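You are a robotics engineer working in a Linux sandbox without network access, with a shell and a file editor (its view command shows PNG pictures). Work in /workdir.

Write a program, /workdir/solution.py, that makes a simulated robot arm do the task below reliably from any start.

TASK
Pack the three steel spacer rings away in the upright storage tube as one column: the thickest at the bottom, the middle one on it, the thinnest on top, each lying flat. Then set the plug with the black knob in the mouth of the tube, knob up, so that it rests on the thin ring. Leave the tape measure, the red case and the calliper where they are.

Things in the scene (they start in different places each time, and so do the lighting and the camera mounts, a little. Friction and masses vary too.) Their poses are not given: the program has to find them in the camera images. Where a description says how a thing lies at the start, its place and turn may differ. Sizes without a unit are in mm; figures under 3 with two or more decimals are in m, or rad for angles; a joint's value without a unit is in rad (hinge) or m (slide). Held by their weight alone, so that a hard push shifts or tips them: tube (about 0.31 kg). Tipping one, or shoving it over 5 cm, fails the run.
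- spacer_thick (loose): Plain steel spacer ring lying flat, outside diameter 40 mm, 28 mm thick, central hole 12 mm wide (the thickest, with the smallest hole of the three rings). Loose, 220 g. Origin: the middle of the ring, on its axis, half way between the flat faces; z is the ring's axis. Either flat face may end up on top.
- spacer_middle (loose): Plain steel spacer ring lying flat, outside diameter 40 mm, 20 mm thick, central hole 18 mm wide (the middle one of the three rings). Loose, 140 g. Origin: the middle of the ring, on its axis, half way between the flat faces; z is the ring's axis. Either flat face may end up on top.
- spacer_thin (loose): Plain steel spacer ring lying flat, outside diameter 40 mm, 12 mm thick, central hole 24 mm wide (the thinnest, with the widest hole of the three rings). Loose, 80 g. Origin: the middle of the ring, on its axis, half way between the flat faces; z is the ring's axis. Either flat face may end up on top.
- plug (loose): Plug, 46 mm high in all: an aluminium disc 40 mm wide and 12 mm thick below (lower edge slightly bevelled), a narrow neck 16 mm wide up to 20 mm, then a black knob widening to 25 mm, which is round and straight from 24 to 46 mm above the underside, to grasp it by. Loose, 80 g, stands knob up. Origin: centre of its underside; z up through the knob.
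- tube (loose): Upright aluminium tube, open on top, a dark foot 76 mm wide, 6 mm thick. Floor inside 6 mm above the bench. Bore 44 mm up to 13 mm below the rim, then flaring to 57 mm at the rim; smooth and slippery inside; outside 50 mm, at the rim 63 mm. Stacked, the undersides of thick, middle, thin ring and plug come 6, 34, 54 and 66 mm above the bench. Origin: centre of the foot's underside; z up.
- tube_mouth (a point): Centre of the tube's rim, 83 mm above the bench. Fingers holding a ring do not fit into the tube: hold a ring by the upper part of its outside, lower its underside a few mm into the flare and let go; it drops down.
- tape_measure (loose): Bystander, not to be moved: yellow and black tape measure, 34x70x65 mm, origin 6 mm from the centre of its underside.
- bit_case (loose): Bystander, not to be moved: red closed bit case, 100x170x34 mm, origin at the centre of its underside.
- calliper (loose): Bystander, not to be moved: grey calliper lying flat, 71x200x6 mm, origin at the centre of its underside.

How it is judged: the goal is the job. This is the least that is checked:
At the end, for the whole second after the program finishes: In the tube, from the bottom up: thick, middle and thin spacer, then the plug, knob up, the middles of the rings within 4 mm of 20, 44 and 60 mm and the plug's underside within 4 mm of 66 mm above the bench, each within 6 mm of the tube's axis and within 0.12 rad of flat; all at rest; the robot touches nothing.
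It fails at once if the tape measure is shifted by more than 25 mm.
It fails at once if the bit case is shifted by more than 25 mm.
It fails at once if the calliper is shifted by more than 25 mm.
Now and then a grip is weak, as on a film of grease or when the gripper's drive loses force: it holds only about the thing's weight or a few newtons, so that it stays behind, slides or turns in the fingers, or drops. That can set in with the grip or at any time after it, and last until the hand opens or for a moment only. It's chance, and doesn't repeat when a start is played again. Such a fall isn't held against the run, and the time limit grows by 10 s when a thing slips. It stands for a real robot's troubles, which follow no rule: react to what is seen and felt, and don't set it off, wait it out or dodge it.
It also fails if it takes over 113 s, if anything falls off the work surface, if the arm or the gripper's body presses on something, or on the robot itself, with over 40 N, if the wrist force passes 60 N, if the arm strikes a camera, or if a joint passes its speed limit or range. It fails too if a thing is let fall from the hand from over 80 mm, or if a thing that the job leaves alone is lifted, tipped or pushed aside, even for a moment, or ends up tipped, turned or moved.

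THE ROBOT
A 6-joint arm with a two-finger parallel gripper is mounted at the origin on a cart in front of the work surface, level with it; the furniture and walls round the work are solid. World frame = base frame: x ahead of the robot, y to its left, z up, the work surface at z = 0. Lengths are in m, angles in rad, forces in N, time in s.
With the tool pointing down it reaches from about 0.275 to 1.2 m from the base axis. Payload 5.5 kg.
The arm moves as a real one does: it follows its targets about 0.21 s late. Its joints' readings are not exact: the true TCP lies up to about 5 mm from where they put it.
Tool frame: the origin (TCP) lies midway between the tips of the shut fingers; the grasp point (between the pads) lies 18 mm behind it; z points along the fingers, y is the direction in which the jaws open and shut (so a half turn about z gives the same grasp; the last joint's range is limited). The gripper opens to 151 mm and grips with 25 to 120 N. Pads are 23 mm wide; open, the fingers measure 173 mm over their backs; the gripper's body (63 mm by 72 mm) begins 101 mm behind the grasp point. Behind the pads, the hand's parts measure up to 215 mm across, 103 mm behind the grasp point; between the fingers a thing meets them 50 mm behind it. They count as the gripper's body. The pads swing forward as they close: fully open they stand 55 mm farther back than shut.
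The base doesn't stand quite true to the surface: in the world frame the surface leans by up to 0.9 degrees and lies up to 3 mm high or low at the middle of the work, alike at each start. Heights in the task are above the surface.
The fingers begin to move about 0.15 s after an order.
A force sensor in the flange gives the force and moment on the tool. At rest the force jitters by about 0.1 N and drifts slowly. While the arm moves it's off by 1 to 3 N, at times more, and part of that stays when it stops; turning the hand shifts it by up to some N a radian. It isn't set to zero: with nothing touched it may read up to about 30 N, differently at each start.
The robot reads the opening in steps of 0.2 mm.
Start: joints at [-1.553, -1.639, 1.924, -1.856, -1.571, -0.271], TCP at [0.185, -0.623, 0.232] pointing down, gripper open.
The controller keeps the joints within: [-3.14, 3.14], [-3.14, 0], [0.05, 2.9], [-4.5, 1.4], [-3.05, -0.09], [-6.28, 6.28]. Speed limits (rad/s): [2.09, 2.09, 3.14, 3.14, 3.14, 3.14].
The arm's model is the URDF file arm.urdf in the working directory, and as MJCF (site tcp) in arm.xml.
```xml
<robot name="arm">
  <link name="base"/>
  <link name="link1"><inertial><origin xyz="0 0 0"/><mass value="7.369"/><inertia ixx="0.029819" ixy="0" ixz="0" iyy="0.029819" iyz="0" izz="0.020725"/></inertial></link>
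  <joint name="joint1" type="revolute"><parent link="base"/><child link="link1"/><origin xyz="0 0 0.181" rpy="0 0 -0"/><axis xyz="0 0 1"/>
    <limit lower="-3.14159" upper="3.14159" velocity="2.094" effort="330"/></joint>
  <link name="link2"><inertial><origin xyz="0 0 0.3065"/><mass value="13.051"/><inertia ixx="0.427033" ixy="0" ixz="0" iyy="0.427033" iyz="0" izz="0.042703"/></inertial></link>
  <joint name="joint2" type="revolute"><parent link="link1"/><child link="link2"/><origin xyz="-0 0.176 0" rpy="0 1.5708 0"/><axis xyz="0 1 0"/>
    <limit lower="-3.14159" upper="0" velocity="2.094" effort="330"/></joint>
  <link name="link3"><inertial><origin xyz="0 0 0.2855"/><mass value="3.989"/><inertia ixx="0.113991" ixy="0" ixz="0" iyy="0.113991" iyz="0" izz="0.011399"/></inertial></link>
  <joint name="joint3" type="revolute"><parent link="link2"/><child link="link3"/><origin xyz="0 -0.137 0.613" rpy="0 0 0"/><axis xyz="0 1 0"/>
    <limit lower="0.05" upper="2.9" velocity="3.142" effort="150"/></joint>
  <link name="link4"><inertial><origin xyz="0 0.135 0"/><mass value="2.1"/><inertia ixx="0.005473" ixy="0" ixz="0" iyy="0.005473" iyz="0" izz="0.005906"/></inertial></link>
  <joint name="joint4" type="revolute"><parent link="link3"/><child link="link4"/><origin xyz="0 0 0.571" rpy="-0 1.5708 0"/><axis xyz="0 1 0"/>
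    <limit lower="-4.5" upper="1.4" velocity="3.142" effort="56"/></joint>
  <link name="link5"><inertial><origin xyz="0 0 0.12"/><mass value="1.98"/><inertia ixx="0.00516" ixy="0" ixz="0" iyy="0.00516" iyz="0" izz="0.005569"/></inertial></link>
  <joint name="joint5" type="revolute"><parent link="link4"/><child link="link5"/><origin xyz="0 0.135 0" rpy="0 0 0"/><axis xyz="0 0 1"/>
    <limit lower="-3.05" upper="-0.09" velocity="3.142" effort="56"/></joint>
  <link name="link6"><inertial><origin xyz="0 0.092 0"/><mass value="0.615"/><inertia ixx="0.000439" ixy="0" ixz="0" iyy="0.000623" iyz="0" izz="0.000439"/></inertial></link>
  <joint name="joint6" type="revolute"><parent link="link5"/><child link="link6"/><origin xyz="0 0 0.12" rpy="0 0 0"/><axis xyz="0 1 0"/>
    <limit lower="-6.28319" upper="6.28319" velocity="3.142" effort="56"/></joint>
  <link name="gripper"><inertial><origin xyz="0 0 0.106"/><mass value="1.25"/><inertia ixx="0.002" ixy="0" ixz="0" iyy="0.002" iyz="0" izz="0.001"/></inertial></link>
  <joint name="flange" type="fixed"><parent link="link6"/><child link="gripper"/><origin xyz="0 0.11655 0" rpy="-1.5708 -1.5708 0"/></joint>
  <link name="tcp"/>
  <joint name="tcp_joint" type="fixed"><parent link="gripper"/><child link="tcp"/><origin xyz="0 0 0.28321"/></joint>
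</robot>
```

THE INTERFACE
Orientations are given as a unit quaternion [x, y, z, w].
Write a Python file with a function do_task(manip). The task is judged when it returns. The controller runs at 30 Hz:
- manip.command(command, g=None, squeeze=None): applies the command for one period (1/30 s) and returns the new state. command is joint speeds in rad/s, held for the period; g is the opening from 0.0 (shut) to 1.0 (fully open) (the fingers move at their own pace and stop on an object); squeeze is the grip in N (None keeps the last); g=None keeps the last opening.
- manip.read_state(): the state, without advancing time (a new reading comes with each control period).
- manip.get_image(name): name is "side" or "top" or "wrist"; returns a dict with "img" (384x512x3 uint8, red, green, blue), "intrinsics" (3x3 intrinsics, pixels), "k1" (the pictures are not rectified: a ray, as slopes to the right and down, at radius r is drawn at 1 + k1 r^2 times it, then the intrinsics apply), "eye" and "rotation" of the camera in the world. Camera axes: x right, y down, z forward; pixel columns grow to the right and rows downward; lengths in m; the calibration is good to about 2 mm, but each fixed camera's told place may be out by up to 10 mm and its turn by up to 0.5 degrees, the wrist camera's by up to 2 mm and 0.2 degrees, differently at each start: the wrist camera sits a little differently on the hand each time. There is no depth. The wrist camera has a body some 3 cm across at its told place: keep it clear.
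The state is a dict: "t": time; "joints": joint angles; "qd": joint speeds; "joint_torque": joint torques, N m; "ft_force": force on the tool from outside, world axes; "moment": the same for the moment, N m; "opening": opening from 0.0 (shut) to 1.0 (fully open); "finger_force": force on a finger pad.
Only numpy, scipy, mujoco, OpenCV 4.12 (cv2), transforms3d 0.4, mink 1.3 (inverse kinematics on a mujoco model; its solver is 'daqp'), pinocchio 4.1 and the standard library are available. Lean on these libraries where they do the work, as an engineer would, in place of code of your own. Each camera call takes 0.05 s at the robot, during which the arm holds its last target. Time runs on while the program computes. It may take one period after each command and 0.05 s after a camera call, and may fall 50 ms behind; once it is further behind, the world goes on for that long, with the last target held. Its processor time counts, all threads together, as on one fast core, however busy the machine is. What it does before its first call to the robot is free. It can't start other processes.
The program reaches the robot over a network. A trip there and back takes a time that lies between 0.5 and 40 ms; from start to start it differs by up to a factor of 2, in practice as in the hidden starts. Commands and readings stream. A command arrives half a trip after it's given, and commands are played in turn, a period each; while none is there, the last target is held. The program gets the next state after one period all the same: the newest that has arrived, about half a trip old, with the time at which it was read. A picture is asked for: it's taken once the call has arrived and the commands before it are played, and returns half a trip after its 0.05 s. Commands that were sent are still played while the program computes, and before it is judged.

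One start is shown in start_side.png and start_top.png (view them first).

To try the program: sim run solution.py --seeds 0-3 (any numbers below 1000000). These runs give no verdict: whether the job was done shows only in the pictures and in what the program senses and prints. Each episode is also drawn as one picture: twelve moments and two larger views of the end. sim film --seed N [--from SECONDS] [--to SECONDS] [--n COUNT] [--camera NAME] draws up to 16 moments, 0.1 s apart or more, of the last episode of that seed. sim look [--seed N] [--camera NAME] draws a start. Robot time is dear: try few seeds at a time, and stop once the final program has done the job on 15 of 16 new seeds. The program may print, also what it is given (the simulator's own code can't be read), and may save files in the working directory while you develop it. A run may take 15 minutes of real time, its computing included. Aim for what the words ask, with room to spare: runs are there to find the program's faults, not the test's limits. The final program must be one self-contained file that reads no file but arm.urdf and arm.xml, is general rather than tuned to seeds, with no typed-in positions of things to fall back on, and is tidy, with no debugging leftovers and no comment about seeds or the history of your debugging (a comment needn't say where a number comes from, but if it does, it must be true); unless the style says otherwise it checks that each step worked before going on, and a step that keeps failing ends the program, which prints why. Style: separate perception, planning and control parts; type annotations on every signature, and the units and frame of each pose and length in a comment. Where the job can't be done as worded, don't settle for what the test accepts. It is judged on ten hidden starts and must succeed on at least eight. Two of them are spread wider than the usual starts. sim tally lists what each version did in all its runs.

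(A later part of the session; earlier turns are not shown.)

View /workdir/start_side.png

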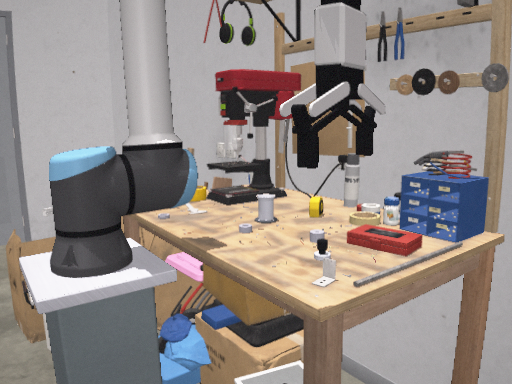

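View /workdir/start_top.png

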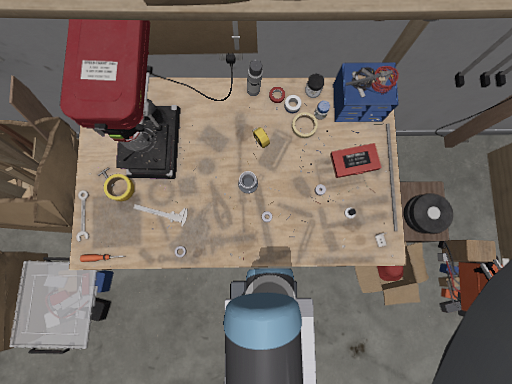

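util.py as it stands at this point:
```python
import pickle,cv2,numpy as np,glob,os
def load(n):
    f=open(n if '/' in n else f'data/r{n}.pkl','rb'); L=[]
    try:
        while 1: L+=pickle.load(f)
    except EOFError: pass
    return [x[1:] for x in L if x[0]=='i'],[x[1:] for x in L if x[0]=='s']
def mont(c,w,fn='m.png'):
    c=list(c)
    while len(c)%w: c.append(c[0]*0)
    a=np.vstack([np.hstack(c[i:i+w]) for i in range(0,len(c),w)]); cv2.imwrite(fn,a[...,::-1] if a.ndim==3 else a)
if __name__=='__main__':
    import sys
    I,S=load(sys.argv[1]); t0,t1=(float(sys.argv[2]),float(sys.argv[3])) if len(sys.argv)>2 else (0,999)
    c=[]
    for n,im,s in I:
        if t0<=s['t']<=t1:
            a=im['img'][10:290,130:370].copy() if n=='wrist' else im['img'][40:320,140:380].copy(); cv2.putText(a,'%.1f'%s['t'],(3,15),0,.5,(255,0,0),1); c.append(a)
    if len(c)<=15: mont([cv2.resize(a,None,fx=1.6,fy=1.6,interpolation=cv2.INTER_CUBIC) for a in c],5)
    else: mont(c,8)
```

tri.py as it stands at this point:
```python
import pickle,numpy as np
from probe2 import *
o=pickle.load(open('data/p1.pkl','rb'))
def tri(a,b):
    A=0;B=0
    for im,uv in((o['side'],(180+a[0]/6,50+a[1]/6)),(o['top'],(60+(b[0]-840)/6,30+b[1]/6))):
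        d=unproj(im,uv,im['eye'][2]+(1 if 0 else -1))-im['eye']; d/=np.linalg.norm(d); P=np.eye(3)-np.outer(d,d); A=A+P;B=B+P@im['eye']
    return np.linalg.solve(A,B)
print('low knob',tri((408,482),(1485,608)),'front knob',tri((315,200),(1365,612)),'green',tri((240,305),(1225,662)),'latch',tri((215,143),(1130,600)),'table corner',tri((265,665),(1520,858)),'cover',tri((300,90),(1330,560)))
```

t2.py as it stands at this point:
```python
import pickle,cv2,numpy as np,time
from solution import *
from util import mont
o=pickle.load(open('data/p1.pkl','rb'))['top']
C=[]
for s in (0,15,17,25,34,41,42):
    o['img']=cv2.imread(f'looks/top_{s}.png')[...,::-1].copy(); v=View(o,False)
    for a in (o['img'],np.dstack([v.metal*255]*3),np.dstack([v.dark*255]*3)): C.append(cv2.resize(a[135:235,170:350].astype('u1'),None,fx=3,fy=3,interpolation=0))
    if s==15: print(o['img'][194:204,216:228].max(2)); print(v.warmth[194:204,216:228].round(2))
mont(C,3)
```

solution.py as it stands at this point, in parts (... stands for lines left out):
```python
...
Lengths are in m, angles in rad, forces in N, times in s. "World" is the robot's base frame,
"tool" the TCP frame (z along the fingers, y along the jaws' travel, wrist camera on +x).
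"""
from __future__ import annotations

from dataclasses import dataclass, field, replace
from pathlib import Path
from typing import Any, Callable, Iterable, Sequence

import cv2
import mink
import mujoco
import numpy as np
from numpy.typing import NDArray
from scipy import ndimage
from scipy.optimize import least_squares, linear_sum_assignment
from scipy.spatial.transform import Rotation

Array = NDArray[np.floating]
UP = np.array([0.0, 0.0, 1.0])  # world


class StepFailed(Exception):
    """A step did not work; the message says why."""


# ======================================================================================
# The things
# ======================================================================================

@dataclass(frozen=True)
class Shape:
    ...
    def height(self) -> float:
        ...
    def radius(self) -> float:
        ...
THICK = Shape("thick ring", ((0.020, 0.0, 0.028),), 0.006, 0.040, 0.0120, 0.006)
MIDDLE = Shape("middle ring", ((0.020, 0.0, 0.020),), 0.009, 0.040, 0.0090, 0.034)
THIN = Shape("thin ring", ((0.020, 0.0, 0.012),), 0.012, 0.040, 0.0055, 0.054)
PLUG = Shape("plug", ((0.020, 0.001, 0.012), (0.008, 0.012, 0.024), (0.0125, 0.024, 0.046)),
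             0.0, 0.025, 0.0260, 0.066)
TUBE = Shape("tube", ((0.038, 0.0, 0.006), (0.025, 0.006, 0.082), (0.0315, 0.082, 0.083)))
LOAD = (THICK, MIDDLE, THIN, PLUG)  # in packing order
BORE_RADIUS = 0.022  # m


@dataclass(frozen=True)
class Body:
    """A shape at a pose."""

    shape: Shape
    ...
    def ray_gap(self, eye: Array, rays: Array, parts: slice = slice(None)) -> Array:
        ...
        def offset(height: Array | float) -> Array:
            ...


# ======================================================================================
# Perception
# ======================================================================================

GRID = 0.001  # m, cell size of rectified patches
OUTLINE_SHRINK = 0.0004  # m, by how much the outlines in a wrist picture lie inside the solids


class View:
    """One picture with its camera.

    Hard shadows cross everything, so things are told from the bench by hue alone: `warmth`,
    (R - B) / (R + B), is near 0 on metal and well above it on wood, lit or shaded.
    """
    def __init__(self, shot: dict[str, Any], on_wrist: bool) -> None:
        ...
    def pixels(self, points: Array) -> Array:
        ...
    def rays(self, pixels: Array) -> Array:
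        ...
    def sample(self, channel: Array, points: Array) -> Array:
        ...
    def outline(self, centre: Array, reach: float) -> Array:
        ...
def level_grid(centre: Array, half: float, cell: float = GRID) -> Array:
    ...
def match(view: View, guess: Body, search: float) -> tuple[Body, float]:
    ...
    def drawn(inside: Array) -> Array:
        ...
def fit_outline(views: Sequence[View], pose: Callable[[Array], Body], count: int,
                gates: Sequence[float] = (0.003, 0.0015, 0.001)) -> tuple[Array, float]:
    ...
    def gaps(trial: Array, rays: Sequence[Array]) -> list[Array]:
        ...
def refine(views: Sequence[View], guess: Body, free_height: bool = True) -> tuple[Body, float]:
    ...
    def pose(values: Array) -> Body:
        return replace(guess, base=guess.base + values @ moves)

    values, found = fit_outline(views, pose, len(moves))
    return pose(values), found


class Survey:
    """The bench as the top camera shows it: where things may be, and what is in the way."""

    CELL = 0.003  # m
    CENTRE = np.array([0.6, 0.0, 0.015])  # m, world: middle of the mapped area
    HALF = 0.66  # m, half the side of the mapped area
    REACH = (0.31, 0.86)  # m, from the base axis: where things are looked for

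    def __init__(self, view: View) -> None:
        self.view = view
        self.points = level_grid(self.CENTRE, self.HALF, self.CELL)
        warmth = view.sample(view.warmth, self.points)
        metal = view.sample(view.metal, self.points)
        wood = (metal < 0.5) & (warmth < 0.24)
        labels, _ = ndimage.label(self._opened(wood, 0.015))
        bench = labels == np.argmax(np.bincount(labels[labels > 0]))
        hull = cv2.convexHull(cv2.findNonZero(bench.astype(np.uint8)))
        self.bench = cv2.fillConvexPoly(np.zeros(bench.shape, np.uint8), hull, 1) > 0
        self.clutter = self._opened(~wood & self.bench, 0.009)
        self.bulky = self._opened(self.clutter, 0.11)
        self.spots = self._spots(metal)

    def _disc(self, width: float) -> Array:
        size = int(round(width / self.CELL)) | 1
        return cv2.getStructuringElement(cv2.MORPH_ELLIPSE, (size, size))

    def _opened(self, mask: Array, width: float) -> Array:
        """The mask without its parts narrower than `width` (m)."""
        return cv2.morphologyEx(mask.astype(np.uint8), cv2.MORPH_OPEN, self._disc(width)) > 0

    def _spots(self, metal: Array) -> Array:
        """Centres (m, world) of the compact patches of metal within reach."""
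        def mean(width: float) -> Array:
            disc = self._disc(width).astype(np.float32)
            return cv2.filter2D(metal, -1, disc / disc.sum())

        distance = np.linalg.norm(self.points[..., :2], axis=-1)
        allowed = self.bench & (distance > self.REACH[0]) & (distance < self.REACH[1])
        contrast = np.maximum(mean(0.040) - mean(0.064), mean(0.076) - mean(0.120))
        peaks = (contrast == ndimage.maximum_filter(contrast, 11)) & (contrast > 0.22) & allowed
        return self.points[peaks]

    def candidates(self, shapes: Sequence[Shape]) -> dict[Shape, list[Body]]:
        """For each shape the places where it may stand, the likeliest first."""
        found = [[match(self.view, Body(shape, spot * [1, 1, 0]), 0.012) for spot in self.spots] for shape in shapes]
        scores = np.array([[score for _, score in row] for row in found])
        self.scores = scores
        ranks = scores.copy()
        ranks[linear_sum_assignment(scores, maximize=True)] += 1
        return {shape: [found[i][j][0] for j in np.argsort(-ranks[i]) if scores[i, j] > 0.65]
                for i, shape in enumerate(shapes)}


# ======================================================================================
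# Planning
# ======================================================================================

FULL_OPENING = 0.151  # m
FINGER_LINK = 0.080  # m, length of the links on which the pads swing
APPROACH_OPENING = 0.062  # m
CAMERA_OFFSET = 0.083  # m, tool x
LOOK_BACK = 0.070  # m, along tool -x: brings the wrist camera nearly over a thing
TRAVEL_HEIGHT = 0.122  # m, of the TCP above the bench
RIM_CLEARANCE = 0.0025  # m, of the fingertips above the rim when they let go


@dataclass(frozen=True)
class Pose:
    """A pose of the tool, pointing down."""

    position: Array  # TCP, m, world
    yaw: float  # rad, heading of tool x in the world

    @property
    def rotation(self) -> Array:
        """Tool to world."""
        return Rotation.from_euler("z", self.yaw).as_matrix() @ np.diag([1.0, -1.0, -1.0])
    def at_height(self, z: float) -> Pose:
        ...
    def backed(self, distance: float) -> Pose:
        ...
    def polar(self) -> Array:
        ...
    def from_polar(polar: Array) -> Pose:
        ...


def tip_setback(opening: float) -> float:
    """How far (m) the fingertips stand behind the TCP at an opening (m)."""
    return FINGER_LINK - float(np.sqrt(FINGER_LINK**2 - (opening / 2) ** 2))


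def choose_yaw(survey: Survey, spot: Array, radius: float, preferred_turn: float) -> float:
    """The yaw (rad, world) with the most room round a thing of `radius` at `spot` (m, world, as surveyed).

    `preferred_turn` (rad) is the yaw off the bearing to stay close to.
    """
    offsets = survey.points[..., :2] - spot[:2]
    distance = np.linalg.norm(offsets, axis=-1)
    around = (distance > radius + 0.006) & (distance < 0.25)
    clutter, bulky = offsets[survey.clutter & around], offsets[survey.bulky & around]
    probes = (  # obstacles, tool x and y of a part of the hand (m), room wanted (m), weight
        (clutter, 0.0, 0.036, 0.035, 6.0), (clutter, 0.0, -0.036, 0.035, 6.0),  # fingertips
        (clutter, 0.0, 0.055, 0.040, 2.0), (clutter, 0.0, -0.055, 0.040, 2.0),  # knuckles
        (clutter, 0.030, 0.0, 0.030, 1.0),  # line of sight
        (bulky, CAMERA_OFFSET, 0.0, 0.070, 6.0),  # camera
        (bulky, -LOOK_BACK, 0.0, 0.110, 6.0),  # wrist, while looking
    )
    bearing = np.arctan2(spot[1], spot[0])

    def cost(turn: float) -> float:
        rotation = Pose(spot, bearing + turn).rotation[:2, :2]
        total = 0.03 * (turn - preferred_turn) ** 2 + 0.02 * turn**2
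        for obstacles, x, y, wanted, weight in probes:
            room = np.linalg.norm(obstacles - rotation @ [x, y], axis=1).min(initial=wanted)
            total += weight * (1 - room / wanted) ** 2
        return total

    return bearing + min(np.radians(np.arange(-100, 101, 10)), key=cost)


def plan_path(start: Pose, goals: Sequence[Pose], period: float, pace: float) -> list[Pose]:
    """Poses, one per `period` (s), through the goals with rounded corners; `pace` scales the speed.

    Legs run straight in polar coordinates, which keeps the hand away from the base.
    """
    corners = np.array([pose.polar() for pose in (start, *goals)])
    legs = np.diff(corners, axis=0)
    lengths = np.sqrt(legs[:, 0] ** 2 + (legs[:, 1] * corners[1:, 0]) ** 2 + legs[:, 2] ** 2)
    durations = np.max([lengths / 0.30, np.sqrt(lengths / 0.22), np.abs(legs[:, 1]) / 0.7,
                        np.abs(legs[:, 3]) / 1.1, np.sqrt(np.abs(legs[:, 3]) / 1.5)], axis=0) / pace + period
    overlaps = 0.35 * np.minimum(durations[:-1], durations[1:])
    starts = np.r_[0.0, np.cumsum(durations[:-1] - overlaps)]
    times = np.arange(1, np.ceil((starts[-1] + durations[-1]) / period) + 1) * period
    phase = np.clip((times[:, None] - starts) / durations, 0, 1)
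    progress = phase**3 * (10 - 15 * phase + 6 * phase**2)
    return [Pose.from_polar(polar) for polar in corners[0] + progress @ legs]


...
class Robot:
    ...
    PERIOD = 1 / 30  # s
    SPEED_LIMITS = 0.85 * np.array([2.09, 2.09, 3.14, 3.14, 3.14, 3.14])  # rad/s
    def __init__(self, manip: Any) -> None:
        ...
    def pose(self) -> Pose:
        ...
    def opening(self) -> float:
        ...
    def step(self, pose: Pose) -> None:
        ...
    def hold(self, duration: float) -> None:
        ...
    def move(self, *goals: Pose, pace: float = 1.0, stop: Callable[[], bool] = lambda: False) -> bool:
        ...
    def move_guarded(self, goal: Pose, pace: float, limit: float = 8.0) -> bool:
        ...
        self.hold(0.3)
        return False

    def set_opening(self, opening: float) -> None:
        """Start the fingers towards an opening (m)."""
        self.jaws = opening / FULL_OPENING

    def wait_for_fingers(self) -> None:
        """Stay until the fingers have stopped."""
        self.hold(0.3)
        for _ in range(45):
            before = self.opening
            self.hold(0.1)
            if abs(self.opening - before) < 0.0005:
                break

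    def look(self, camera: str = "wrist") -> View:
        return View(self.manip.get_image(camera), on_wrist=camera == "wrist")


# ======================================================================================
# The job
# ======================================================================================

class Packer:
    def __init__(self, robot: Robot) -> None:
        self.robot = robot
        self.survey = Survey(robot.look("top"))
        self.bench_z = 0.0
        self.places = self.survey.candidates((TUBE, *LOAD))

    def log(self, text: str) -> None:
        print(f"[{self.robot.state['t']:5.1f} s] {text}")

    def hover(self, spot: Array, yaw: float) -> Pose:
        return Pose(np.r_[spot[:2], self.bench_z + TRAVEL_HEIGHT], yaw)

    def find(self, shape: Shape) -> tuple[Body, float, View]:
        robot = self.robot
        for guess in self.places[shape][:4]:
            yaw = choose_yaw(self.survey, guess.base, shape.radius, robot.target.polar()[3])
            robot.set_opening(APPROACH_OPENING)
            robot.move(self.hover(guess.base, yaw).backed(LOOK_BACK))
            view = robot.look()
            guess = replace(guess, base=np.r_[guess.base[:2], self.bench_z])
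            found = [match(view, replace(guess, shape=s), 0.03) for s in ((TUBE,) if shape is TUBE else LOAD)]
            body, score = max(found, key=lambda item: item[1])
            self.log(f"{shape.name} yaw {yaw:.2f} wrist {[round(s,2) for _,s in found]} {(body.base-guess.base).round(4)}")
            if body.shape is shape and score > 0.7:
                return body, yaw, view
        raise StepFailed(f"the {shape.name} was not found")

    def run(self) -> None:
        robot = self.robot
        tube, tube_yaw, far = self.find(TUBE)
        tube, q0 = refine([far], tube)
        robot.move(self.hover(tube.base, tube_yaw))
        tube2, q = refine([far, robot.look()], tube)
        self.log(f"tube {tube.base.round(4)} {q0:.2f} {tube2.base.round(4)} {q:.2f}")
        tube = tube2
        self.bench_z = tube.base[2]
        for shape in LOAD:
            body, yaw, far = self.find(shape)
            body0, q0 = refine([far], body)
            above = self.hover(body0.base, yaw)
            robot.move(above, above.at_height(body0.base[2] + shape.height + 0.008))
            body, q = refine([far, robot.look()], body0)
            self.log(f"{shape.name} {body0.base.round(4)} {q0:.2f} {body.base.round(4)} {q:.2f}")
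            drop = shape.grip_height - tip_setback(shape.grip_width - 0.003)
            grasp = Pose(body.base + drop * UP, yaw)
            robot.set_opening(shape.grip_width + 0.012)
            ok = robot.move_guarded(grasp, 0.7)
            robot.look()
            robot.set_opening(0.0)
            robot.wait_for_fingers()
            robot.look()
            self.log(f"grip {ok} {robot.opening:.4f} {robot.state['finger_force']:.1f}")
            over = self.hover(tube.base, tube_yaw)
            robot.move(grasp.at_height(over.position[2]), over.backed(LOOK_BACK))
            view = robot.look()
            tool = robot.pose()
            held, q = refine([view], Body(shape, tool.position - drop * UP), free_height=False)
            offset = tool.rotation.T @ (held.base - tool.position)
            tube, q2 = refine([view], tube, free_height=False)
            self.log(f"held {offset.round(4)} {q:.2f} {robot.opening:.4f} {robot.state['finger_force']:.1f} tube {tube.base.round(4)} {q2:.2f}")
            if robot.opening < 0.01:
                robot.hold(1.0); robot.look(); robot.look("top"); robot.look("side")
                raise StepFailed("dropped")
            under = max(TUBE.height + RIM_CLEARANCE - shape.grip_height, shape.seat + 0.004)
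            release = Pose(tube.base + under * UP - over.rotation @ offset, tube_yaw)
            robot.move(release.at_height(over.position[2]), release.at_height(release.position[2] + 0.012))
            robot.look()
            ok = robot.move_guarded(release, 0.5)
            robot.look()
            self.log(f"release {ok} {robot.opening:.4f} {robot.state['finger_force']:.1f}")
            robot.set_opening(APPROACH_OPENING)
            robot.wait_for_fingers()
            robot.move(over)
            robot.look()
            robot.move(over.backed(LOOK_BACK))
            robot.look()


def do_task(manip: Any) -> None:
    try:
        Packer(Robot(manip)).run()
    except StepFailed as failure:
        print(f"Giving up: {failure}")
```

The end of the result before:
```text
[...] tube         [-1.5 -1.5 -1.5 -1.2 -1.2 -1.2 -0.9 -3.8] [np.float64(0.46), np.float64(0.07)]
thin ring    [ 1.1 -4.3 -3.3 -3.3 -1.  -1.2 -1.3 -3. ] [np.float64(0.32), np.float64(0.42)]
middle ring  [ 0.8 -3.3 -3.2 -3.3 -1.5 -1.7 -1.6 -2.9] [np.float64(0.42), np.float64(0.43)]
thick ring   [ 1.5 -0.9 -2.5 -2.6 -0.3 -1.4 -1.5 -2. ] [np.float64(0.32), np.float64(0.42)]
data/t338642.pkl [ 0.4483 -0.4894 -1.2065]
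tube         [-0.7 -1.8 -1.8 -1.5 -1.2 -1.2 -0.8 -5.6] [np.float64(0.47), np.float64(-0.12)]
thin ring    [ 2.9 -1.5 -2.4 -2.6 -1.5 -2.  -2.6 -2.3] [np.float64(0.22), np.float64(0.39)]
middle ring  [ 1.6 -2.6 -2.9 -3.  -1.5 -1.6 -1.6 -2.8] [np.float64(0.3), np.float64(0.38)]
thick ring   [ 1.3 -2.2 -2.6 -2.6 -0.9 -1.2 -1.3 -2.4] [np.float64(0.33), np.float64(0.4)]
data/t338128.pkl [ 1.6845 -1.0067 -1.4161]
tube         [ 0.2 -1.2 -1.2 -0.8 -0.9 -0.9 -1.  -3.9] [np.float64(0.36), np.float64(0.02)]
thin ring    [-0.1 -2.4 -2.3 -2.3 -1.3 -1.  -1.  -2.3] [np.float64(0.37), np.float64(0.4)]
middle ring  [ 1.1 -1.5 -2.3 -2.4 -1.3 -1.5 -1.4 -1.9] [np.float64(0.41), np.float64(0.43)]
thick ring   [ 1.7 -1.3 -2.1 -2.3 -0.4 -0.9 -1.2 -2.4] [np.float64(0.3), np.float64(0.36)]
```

```bash
cd /workdir; cat > t5.py <<'E'
from solution import *
from util import *
C=[]
for n,tb in (('33864264',[.6306,.237,-.0022]),('31782685',[.4456,.1178,-.0004]),('33255494',[.6531,.0726,-.0016])):
    I,S=load(n); W=[x for x in I if x[0]=='wrist']
    for k in (8,9):
      for j,sh in enumerate(LOAD):
        v=View(W[2+k-1+9*j][1],True); a=v.sample(np.log(v.light+5),level_grid(np.array(tb)+[0,0,sh.seat+sh.height],.035,.0003))
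        C.append(np.clip((a-3.6)*140,0,255).astype('u1'))
mont(C,8)
E
python t5.py
```

View /workdir/m.png

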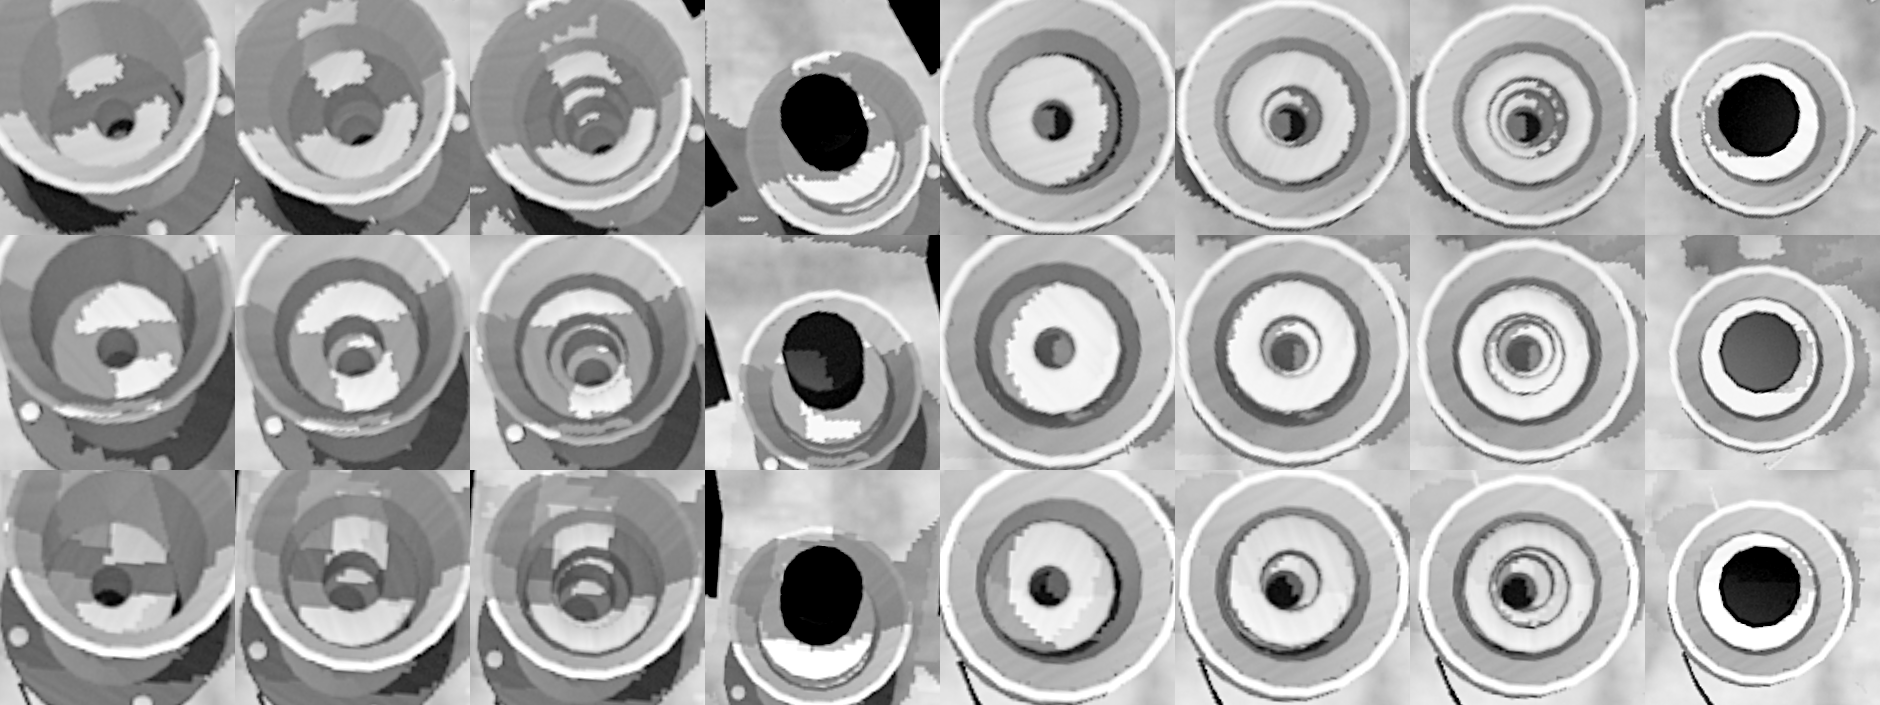

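```bash
cd /workdir; python - <<'E'
s=open('solution.py').read()
s=s.replace("BORE_RADIUS = 0.022  # m\n","")
s=s.replace("from typing import Any, Callable, Iterable, Sequence","from typing import Any, Callable, Sequence")
# perception additions
s=s.replace('''class Survey:
''','''def triangulate(views: Sequence[View], guess: Body) -> tuple[Body, float]:
    """Like `refine`, from a steep and a slanting wrist view, with the height trued."""
    body, found = refine(views, guess)
    return replace(body, base=body.base + HEIGHT_CORRECTION * UP), found


def measure_held(view: View, tool: Pose, expected: Body) -> tuple[Body, float]:
    """A held thing's pose and the share of its outline found.

    It may have slid down from `expected`, or turned about the line between the pads.
    """
    jaws = tool.rotation[:, 1]
    shape = expected.shape
    pivot = expected.base + UP * (shape.grip_height + shape.height) / 2
    lever = 0.03  # m, turns the angle into a length

    def fit(slide: float, angle: float) -> tuple[Body, float]:
        def pose(values: Array) -> Body:
            turn = Rotation.from_rotvec(jaws * (angle + values[2] / lever))
            base = expected.base + values[0] * jaws - (slide + values[1]) * UP
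            return Body(shape, pivot + turn.apply(base - pivot), turn.apply(UP))

        values, found = fit_outline([view], pose, 3, gates=(0.004, 0.002, 0.001))
        return pose(values), found

    best = fit(0.0, 0.0)
    if best[1] < 0.5:
        best = max([best, fit(0.008, 0.0), fit(0.0, 0.35), fit(0.0, -0.35)], key=lambda item: item[1])
    return best


def seated_score(views: Sequence[View], tube: Body, shape: Shape) -> float:
    """The share of a thing's upper edges seen where they lie when it rests flat on its seat."""
    if shape is PLUG:  # radius (m), height above its underside (m), sign of the outward change in light
        circles = [(0.020, 0.012, -1), (0.0125, shape.height, 1)]
    else:
        circles = [(shape.radius, shape.height, -1), (shape.hole, shape.height, 1)]
    angles = np.linspace(0, 2 * np.pi, 48, endpoint=False)
    outward = np.c_[np.cos(angles), np.sin(angles), np.zeros_like(angles)]
    along = np.cross(UP, outward)
    centres = level_grid(tube.base + shape.seat * UP, 0.0032, 0.0004).reshape(-1, 1, 3)
    step = 0.0005  # m
    shares = []
    for radius, height, sign in circles:
        points = centres + height * UP + (radius - OUTLINE_SHRINK / 2) * outward
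        hits = []
        for view in views:
            light = cv2.GaussianBlur(np.log(view.light + 10), (0, 0), 0.5)
            across, beside = (view.sample(light, points + step * way) - view.sample(light, points - step * way)
                              for way in (sign * outward, along))
            hits.append((across > 0.02) & (across > 2 * np.abs(beside)))
        shares.append(np.mean(hits, axis=(0, 2)))
    return float(np.min(shares, axis=0).max())


class Survey:
''')
s=s.replace('''inside the solids
''','''inside the solids
HEIGHT_CORRECTION = 0.0016  # m, by how much triangulated heights were low when checked by touch
''')
a=s.index("    def __init__(self, view: View) -> None:\n        self.view = view"); b=s.index("# ====",a)
s=s[:a]+'''    def __init__(self, view: View) -> None:
        self.view = view
        self.points = level_grid(self.CENTRE, self.HALF, self.CELL)
        self.metal = view.sample(view.metal, self.points)
        wood = (self.metal < 0.5) & (view.sample(view.warmth, self.points) < 0.24)
        labels, _ = ndimage.label(self._opened(wood, 0.015))
        largest = labels == np.argmax(np.bincount(labels[labels > 0]))
        hull = cv2.convexHull(cv2.findNonZero(largest.astype(np.uint8)))
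        bench = cv2.fillConvexPoly(np.zeros(largest.shape, np.uint8), hull, 1) > 0
        self.clutter = self._opened(~wood & bench, 0.009)
        # Big, dark or coloured patches are machines and furniture, which may stand tall.
        solid = (~wood | (view.sample(view.dark, self.points) > 0.99)) & bench
        bulky = self._opened(~self._opened(~solid, 0.02), 0.125, cv2.MORPH_RECT)
        self.headroom = ndimage.distance_transform_edt(~bulky) * self.CELL if bulky.any() else np.ones(bulky.shape)
        distance = np.linalg.norm(self.points[..., :2], axis=-1)
        contrast = np.maximum(self._mean(self.metal, 0.040) - self._mean(self.metal, 0.064),
                              self._mean(self.metal, 0.076) - self._mean(self.metal, 0.120))
        self.peaks = ((contrast == ndimage.maximum_filter(contrast, 11)) & (contrast > 0.18) & bench
                      & (self.headroom > 0.015) & (distance > self.REACH[0]) & (distance < self.REACH[1]))

    def _kernel(self, width: float, form: int = cv2.MORPH_ELLIPSE) -> Array:
        size = int(round(width / self.CELL)) | 1
        return cv2.getStructuringElement(form, (size, size))

    def _opened(self, mask: Array, width: float, form: int = cv2.MORPH_ELLIPSE) -> Array:
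        """The mask without its parts narrower than `width` (m)."""
        return cv2.morphologyEx(mask.astype(np.uint8), cv2.MORPH_OPEN, self._kernel(width, form)) > 0

    def _mean(self, values: Array, width: float) -> Array:
        """Means over discs of diameter `width` (m)."""
        disc = self._kernel(width).astype(np.float32)
        return cv2.filter2D(values, -1, disc / disc.sum())

    def shift(self, offset: Array) -> None:
        """Move the map by `offset` (m, world) to make up for the top camera's calibration."""
        self.points = self.points + offset
        self.view.eye = self.view.eye + offset

    def room(self, points: Array) -> Array:
        """Level distance (m) from world points (m) to the nearest machine or furniture."""
        cells = (points[..., :2] - self.points[0, 0, :2]) / self.CELL
        return ndimage.map_coordinates(self.headroom, np.moveaxis(cells, -1, 0), order=1, mode="nearest")

    def places(self, shapes: Sequence[Shape]) -> dict[Shape, list[Array]]:
        """For each shape the places (m, world) where it may stand, the likeliest first."""
        spots = self.points[self.peaks] * [1, 1, 0]
        found = [[match(self.view, Body(shape, spot), 0.012) for spot in spots] for shape in shapes]
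        scores = np.array([[score for _, score in row] for row in found])
        self.scores = scores
        ranks = scores.copy()
        ranks[linear_sum_assignment(scores, maximize=True)] += 1
        return {shape: [found[i][j][0].base for j in np.argsort(-ranks[i])[:4] if scores[i, j] > 0.6]
                for i, shape in enumerate(shapes)}

    def arrivals(self, earlier: Survey) -> list[Array]:
        """The places (m, world) that show metal which the earlier survey did not, the clearest first."""
        gain = self._mean(self.metal - earlier.metal, 0.040)
        reach = np.linalg.norm(self.points[..., :2], axis=-1)
        peaks = ((gain == ndimage.maximum_filter(gain, 15)) & (gain > 0.2) & (self.headroom > 0.015)
                 & (reach > self.REACH[0]) & (reach < self.REACH[1]) & self.bench)
        return list(self.points[peaks][np.argsort(-gain[peaks])[:2]] * [1, 1, 0])


'''+s[b:]
s=s.replace("        self.clutter = self._opened(~wood & bench, 0.009)","        self.bench = bench\n        self.clutter = self._opened(~wood & bench, 0.009)")
a=s.index("def choose_yaw"); b=s.index("def plan_path")
s=s[:a]+'''def hand_room(survey: Survey, poses: Sequence[Pose]) -> float:
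    """The least level gap (m) between the hand or its camera and tall things, over the poses."""
    tcp = np.array([pose.position for pose in poses])
    camera = tcp + CAMERA_OFFSET * np.array([[np.cos(pose.yaw), np.sin(pose.yaw), 0.0] for pose in poses])
    return float(min(survey.room(tcp).min() - 0.065, survey.room(camera).min() - 0.020))


def choose_yaw(survey: Survey, spot: Array, own_radius: float, preferred_turn: float,
               shunned: Sequence[float] = ()) -> float:
    """The yaw (rad, world) that leaves the hand most room over `spot` (m, world).

    Clutter within `own_radius` (m) of the spot does not count. `preferred_turn` (rad) is the yaw
    off the bearing to stay close to; `shunned` are yaws (rad, world) that have failed.
    """
    offsets = survey.points[survey.clutter][:, :2] - spot[:2]
    distance = np.linalg.norm(offsets, axis=1)
    clutter = offsets[(distance > own_radius) & (distance < 0.12)]
    probes = (  # tool x and y (m), room wanted there (m), weight
        (0.0, 0.034, 0.035, 6.0), (0.0, -0.034, 0.035, 6.0),  # fingertips
        (0.0, 0.055, 0.040, 2.0), (0.0, -0.055, 0.040, 2.0),  # knuckles
        (0.035, 0.0, 0.030, 1.0),  # the camera's line of sight
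    )
    bearing = np.arctan2(spot[1], spot[0])

    def cost(turn: float) -> float:
        pose = Pose(spot, bearing + turn)
        total = 0.03 * (turn - preferred_turn) ** 2 + 0.02 * turn**2
        total += sum(np.cos(pose.yaw - yaw) ** 8 for yaw in shunned)
        total += 6.0 * max(0.0, 1 - hand_room(survey, [pose, pose.backed(LOOK_BACK)]) / WANTED_ROOM) ** 2
        total += 10.0 * (not MIN_REACH < pose.backed(LOOK_BACK).polar()[0] < MAX_REACH)
        for x, y, wanted, weight in probes:
            room = np.linalg.norm(clutter - pose.rotation[:2, :2] @ [x, y], axis=1).min(initial=wanted)
            total += weight * (1 - room / wanted) ** 2
        return total

    return bearing + min(np.radians(np.arange(-150, 151, 10)), key=cost)


def route(survey: Survey, start: Pose, goal: Pose) -> list[Pose]:
    """Poses that lead from `start` to `goal`, drawn in towards the base if tall things are in the way."""
    ends = np.array([start.polar(), goal.polar()])
    wanted = min(WANTED_ROOM, hand_room(survey, [start, goal]) - 0.005)
    options = []
    for limit in np.arange(ends[:, 0].max(), 0.4, -0.04):
        vias = [Pose.from_polar(np.r_[limit, end[1:]]) for end in ends if end[0] > limit + 1e-6]
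        room = hand_room(survey, plan_path(start, [*vias, goal], 0.1, 1.0))
        if room >= wanted:
            return [*vias, goal]
        options.append((room, vias))
    return [*max(options, key=lambda option: option[0], default=(0.0, []))[1], goal]


'''+s[b:]
s=s.replace("APPROACH_OPENING = 0.062  # m\n","APPROACH_OPENING = 0.056  # m\nRELEASE_OPENING = 0.066  # m\nPAD_GIVE = 0.003  # m, by how much the opening reads under the width of a gripped thing\n")
s=s.replace("RIM_CLEARANCE = 0.0025  # m, of the fingertips above the rim when they let go\n","""RIM_CLEARANCE = 0.0027  # m, of the fingertips above the rim when they let go
SEAT_CLEARANCE = 0.005  # m, of the plug above the thin ring when it is let go
WANTED_ROOM = 0.045  # m, between the hand and tall things
MIN_REACH, MAX_REACH = 0.29, 0.88  # m, of the TCP from the base axis
""")
a=s.index("class Packer:")
s=s[:a]+'''class Packer:
    """Runs the steps of the job, checks each, and starts a thing over when one goes wrong."""

    ATTEMPTS = 5  # per thing
    CARRY_PACE = 0.65  # slow enough that a thing that drops does not tumble away

    def __init__(self, robot: Robot) -> None:
        self.robot = robot
        self.home = robot.target  # out of the top camera's way
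        self.survey = self.first_survey = Survey(robot.look("top"))
        self.places = self.survey.places((TUBE, *LOAD))  # m, world: where to look for each thing
        self.skew = np.zeros(3)  # m, world: from the top camera's positions to the wrist camera's
        self.tube = Body(TUBE, np.zeros(3))  # until measured; only its height is used before that
        self.tube_yaw = 0.0  # rad, world
        self.shunned: list[float] = []  # rad, world: yaws at which the present thing was not gripped

    def run(self) -> None:
        self.measure_tube()
        for index, shape in enumerate(LOAD):
            self.shunned = []
            for _ in range(self.ATTEMPTS):
                try:
                    self.pack(shape, LOAD[index:])
                    break
                except StepFailed as failure:
                    self.report(f"{shape.name}: {failure}")
            else:
                raise GiveUp(f"the {shape.name} was not packed in {self.ATTEMPTS} attempts")
            self.report(f"{shape.name} is in place")

    def report(self, text: str) -> None:
        print(f"[{self.robot.state['t']:5.1f} s] {text}")

    # ---- getting about ----

    def hover(self, spot: Array, yaw: float) -> Pose:
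        """The pose at travelling height over `spot` (m, world), with `yaw` (rad, world)."""
        return Pose(np.r_[spot[:2], self.tube.base[2] + TRAVEL_HEIGHT], yaw)

    def travel(self, goal: Pose, pace: float = 1.0, stop: Callable[[], bool] = lambda: False) -> bool:
        """Rise to travelling height and go to `goal`; False if `stop` cut the move short."""
        here = self.robot.target
        raised = self.hover(here.position, here.yaw)
        rise = [raised] if here.position[2] < raised.position[2] - 0.005 else []
        return self.robot.move(*rise, *route(self.survey, [here, *rise][-1], goal), pace=pace, stop=stop)

    # ---- finding ----

    def sight(self, shape: Shape, spot: Array) -> tuple[Body, float, View] | None:
        """Look down on `spot` (m, world). If the thing is there: its pose, a good yaw (rad) and the view."""
        robot = self.robot
        robot.set_opening(RELEASE_OPENING if shape is TUBE else APPROACH_OPENING)
        own_radius = 0.12 if shape is TUBE else shape.radius + 0.010
        for search in (0.05, 0.015):
            yaw = choose_yaw(self.survey, spot, own_radius, robot.target.polar()[3], self.shunned)
            self.travel(self.hover(spot, yaw).backed(LOOK_BACK))
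            view = robot.look()
            body, score = match(view, Body(shape, np.r_[spot[:2], self.tube.base[2]]), search)
            centred = np.linalg.norm(body.base[:2] - spot[:2]) < 0.028
            spot = body.base
            if centred or score < 0.6:
                break
        rivals = [match(view, replace(body, shape=other), 0.004)[1] for other in LOAD if shape in LOAD]
        self.report(f"DBG {shape.name} yaw {yaw:.2f} score {score:.2f} {np.round(rivals, 2)}")
        if score < 0.75 or (rivals and LOAD[int(np.argmax(rivals))] is not shape):
            return None
        return body, yaw, view

    def find(self, shape: Shape, unpacked: Sequence[Shape]) -> tuple[Body, float, View]:
        """Try the likely places in turn, with a new survey if none has the thing."""
        for last_round in (False, True):
            for spot in self.places[shape]:
                if sighting := self.sight(shape, spot):
                    self.places[shape] = [sighting[0].base]
                    return sighting
            if not last_round:
                self.report(f"{shape.name}: searching the bench again")
                self.travel(self.home)
                self.survey = Survey(self.robot.look("top"))
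                self.survey.shift(self.skew)
                self.places = self.survey.places(unpacked)
                self.places[shape] = (self.survey.arrivals(self.first_survey) + self.places[shape])[:4]
        raise GiveUp(f"the {shape.name} was not found on the bench")

    def measure_tube(self) -> None:
        for _ in range(2):
            expected = self.places[TUBE]
            tube, self.tube_yaw, steep = self.find(TUBE, (TUBE, *LOAD))
            self.robot.move(self.hover(tube.base, self.tube_yaw))
            self.tube, found = triangulate([steep, self.robot.look()], refine([steep], tube)[0])
            self.report(f"DBG tube {self.tube.base.round(4)} {found:.2f}")
            if found > 0.35:
                break
        else:
            raise GiveUp("the tube's outline could not be made out")
        for spot in expected:
            if np.linalg.norm(self.tube.base[:2] - spot[:2]) < 0.035:
                self.skew = (self.tube.base - spot) * [1, 1, 0]
        self.survey.shift(self.skew)
        self.places = {shape: [spot + self.skew for spot in spots] for shape, spots in self.places.items()}

    def track_tube(self, steep: View) -> None:
        """Follow the tube, which the drop of a ring may nudge."""
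        tube, score = match(steep, self.tube, 0.03)
        tube, found = refine([steep], tube, free_height=False)
        self.report(f"DBG tube moved {((tube.base - self.tube.base) * 1e3).round(1)} {score:.2f} {found:.2f}")
        if score < 0.7 or found < 0.35:
            raise GiveUp("the tube no longer stands where it was")
        self.tube = tube

    # ---- handling ----

    def pack(self, shape: Shape, unpacked: Sequence[Shape]) -> None:
        body, yaw, steep = self.find(shape, unpacked)
        body = self.grip(body, yaw, steep)
        self.insert(body, self.robot.target)
        if not self.is_seated(shape):
            self.places[shape] = []
            raise StepFailed("it is not on its seat in the tube")

    def grip(self, body: Body, yaw: float, steep: View) -> Body:
        """Close the fingers on the upper part of a thing; returns its pose as measured."""
        robot, shape = self.robot, body.shape
        body, _ = refine([steep], body)
        above = self.hover(body.base, yaw)
        robot.move(above, above.at_height(body.base[2] + shape.height + 0.008))
        body, found = triangulate([steep, robot.look()], body)
        self.report(f"DBG {shape.name} {body.base.round(4)} {found:.2f}")
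        self.shunned.append(yaw)
        if found < 0.25:
            raise StepFailed("its outline could not be made out")
        robot.set_opening(shape.grip_width + 0.012)
        height = shape.grip_height - tip_setback(shape.grip_width - PAD_GIVE)
        if not robot.move_guarded(Pose(body.base + height * UP, yaw), 0.7):
            raise StepFailed("the fingers met something on the way down")
        robot.grip(25.0 if shape is PLUG else 40.0)
        if abs(robot.opening + PAD_GIVE - shape.grip_width) > 0.005:
            missed = robot.opening
            robot.release(APPROACH_OPENING)
            raise StepFailed(f"the fingers closed to {missed * 1e3:.0f} mm")
        self.shunned.pop()
        return body

    def insert(self, body: Body, grasp: Pose) -> None:
        """Carry the thing that was gripped at `grasp` to the tube and let it go in the mouth."""
        robot, shape = self.robot, body.shape

        def lost() -> bool:
            return robot.opening < shape.grip_width - PAD_GIVE - 0.007

        for _ in range(2):
            carried = self.travel(self.hover(self.tube.base, self.tube_yaw).backed(LOOK_BACK), self.CARRY_PACE, lost)
            tool = robot.pose()
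            if not carried:
                self.report(f"DBG lost at {tool.position.round(3)}")
                self.places[shape] = [tool.position]
                robot.release(APPROACH_OPENING)
                raise StepFailed("it slipped out of the fingers")
            view = robot.look()
            self.track_tube(view)
            expected = Body(shape, tool.position + (body.base - grasp.position))
            held, found = measure_held(view, tool, expected)
            offset = tool.rotation.T @ (held.base - tool.position)  # m, tool
            tilt = np.arccos(min(held.axis[2], 1.0))
            self.report(f"DBG held {(tool.rotation.T @ (held.base - expected.base) * 1e3).round(1)} tilt {tilt:.2f} {found:.2f} ff {robot.state['finger_force']:.1f}")
            if found < 0.25 or tilt > 0.15:
                break
            slide = expected.base[2] - held.base[2]
            height = max(TUBE.height + RIM_CLEARANCE - shape.grip_height, shape.seat + SEAT_CLEARANCE)
            over = self.hover(self.tube.base, self.tube_yaw)
            release = replace(over, position=self.tube.base + height * UP - over.rotation @ offset)
            release = release.at_height(release.position[2] - min(slide, 0.002))
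            robot.move(release.at_height(over.position[2]), release.at_height(release.position[2] + 0.012), stop=lost)
            if not lost():
                robot.move_guarded(release, 0.4)
            self.report(f"DBG release {robot.opening:.4f} {robot.state['finger_force']:.1f} {(robot.pose().position[2] - release.position[2]) * 1e3:.1f}")
            if lost() or robot.pose().position[2] < release.position[2] + 0.005:
                robot.release(RELEASE_OPENING)
                return
        self.travel(self.hover(grasp.position, grasp.yaw), self.CARRY_PACE, lost)
        self.places[shape] = [robot.pose().position]
        if not lost():
            robot.move(grasp.at_height(grasp.position[2] + 0.03))
            robot.move_guarded(grasp.at_height(grasp.position[2] + 0.012 + max(0.0, expected.base[2] - held.base[2])), 0.3)
        robot.release(APPROACH_OPENING)
        raise StepFailed("it shifted in the fingers and was put back")

    def is_seated(self, shape: Shape) -> bool:
        """Look into the tube, with the hand and its shadow turned for a second try."""
        robot = self.robot
        bearing = np.arctan2(self.tube.base[1], self.tube.base[0])
        other_yaw = choose_yaw(self.survey, self.tube.base, 0.12, self.tube_yaw - bearing, [self.tube_yaw])
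        for yaw in (self.tube_yaw, other_yaw):
            over = self.hover(self.tube.base, yaw)
            self.travel(over)
            slanting = robot.look()
            robot.move(over.backed(LOOK_BACK))
            steep = robot.look()
            self.track_tube(steep)
            score = seated_score([slanting, steep], self.tube, shape)
            self.report(f"DBG seated {score:.2f}")
            if score > 0.4:
                return True
        return False


def do_task(manip: Any) -> None:
    try:
        Packer(Robot(manip)).run()
    except GiveUp as failure:
        print(f"Giving up: {failure}")
'''
s=s.replace('''    """A step did not work; the message says why."""
''','''    """A step did not work, but may if tried again; the message says why."""


class GiveUp(Exception):
    """The job cannot be finished; the message says why."""
''')
s=s.replace('''    def wait_for_fingers(self)''','''    def grip(self, squeeze: float) -> None:
        """Close the fingers with `squeeze` (N)."""
        self.jaws, self.squeeze = 0.0, squeeze
        self.wait_for_fingers()

    def release(self, opening: float) -> None:
        """Open the fingers to `opening` (m)."""
        self.set_opening(opening)
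        self.wait_for_fingers()

    def wait_for_fingers(self)''')
open('solution.py','w').write(s)
E
cat > t6.py <<'E'
from solution import *
from util import *
import time
for n,tb in (('33864264',[.6306,.237,-.0006]),('31782685',[.4456,.1178,.0012]),('33255494',[.6531,.0726,0])):
    I,S=load(n); W=[x for x in I if x[0]=='wrist']
    for j in range(-1,4):
        vs=[View(W[k][1],True) for k in ((9+9*j,10+9*j) if j>=0 else (0,1))]; t=time.process_time()
        print(n,j,[round(seated_score(vs,Body(TUBE,np.array(tb)),sh),2) for sh in LOAD],'+6mm',[round(seated_score(vs,Body(TUBE,np.array(tb)-[0,0,.006]),sh),2) for sh in LOAD],round((time.process_time()-t)/8,3))
o=pickle.load(open('data/p1.pkl','rb'))['top']
C=[]
for s in range(48):
    o['img']=cv2.imread(f'looks/top_{s}.png')[...,::-1].copy(); S=Survey(View(o,False))
    a=S.view.sample(S.view.rgb,S.points); a[S.clutter]=(0,255,0); a[S.headroom==0]=(255,0,0); a[cv2.dilate(S.peaks.astype('u1'),np.ones((4,4)))>0]=(0,0,255); C.append(cv2.resize(a[100:360,40:][::-1,::-1].astype('u1'),None,fx=.75,fy=.75))
mont(C,6)
E
python t6.py
```

View /workdir/m.png

```text
33864264 -1 [0.18, 0.11, 0.09, 0.09] +6mm [0.18, 0.14, 0.1, 0.12] 0.01
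33864264 0 [0.48, 0.28, 0.2, 0.19] +6mm [0.66, 0.26, 0.18, 0.24] 0.01
33864264 1 [0.52, 0.57, 0.31, 0.21] +6mm [0.53, 0.59, 0.36, 0.19] 0.01
33864264 2 [0.49, 0.64, 0.67, 0.35] +6mm [0.51, 0.62, 0.66, 0.39] 0.01
33864264 3 [0.12, 0.23, 0.27, 0.79] +6mm [0.15, 0.2, 0.24, 0.7] 0.01
31782685 -1 [0.12, 0.17, 0.17, 0.17] +6mm [0.1, 0.19, 0.17, 0.18] 0.01
31782685 0 [0.77, 0.3, 0.16, 0.22] +6mm [0.8, 0.35, 0.17, 0.23] 0.01
31782685 1 [0.59, 0.74, 0.33, 0.26] +6mm [0.55, 0.77, 0.34, 0.26] 0.01
31782685 2 [0.48, 0.73, 0.65, 0.34] +6mm [0.51, 0.64, 0.64, 0.4] 0.01
31782685 3 [0.08, 0.21, 0.22, 0.81] +6mm [0.09, 0.16, 0.2, 0.77] 0.01
33255494 -1 [0.14, 0.14, 0.14, 0.14] +6mm [0.15, 0.12, 0.14, 0.15] 0.01
33255494 0 [0.56, 0.25, 0.12, 0.21] +6mm [0.73, 0.27, 0.16, 0.22] 0.01
33255494 1 [0.47, 0.57, 0.33, 0.26] +6mm [0.45, 0.67, 0.36, 0.23] 0.01
33255494 2 [0.54, 0.65, 0.64, 0.31] +6mm [0.52, 0.58, 0.62, 0.39] 0.01
33255494 3 [0.11, 0.2, 0.24, 0.79] +6mm [0.1, 0.18, 0.23, 0.72] 0.01
```

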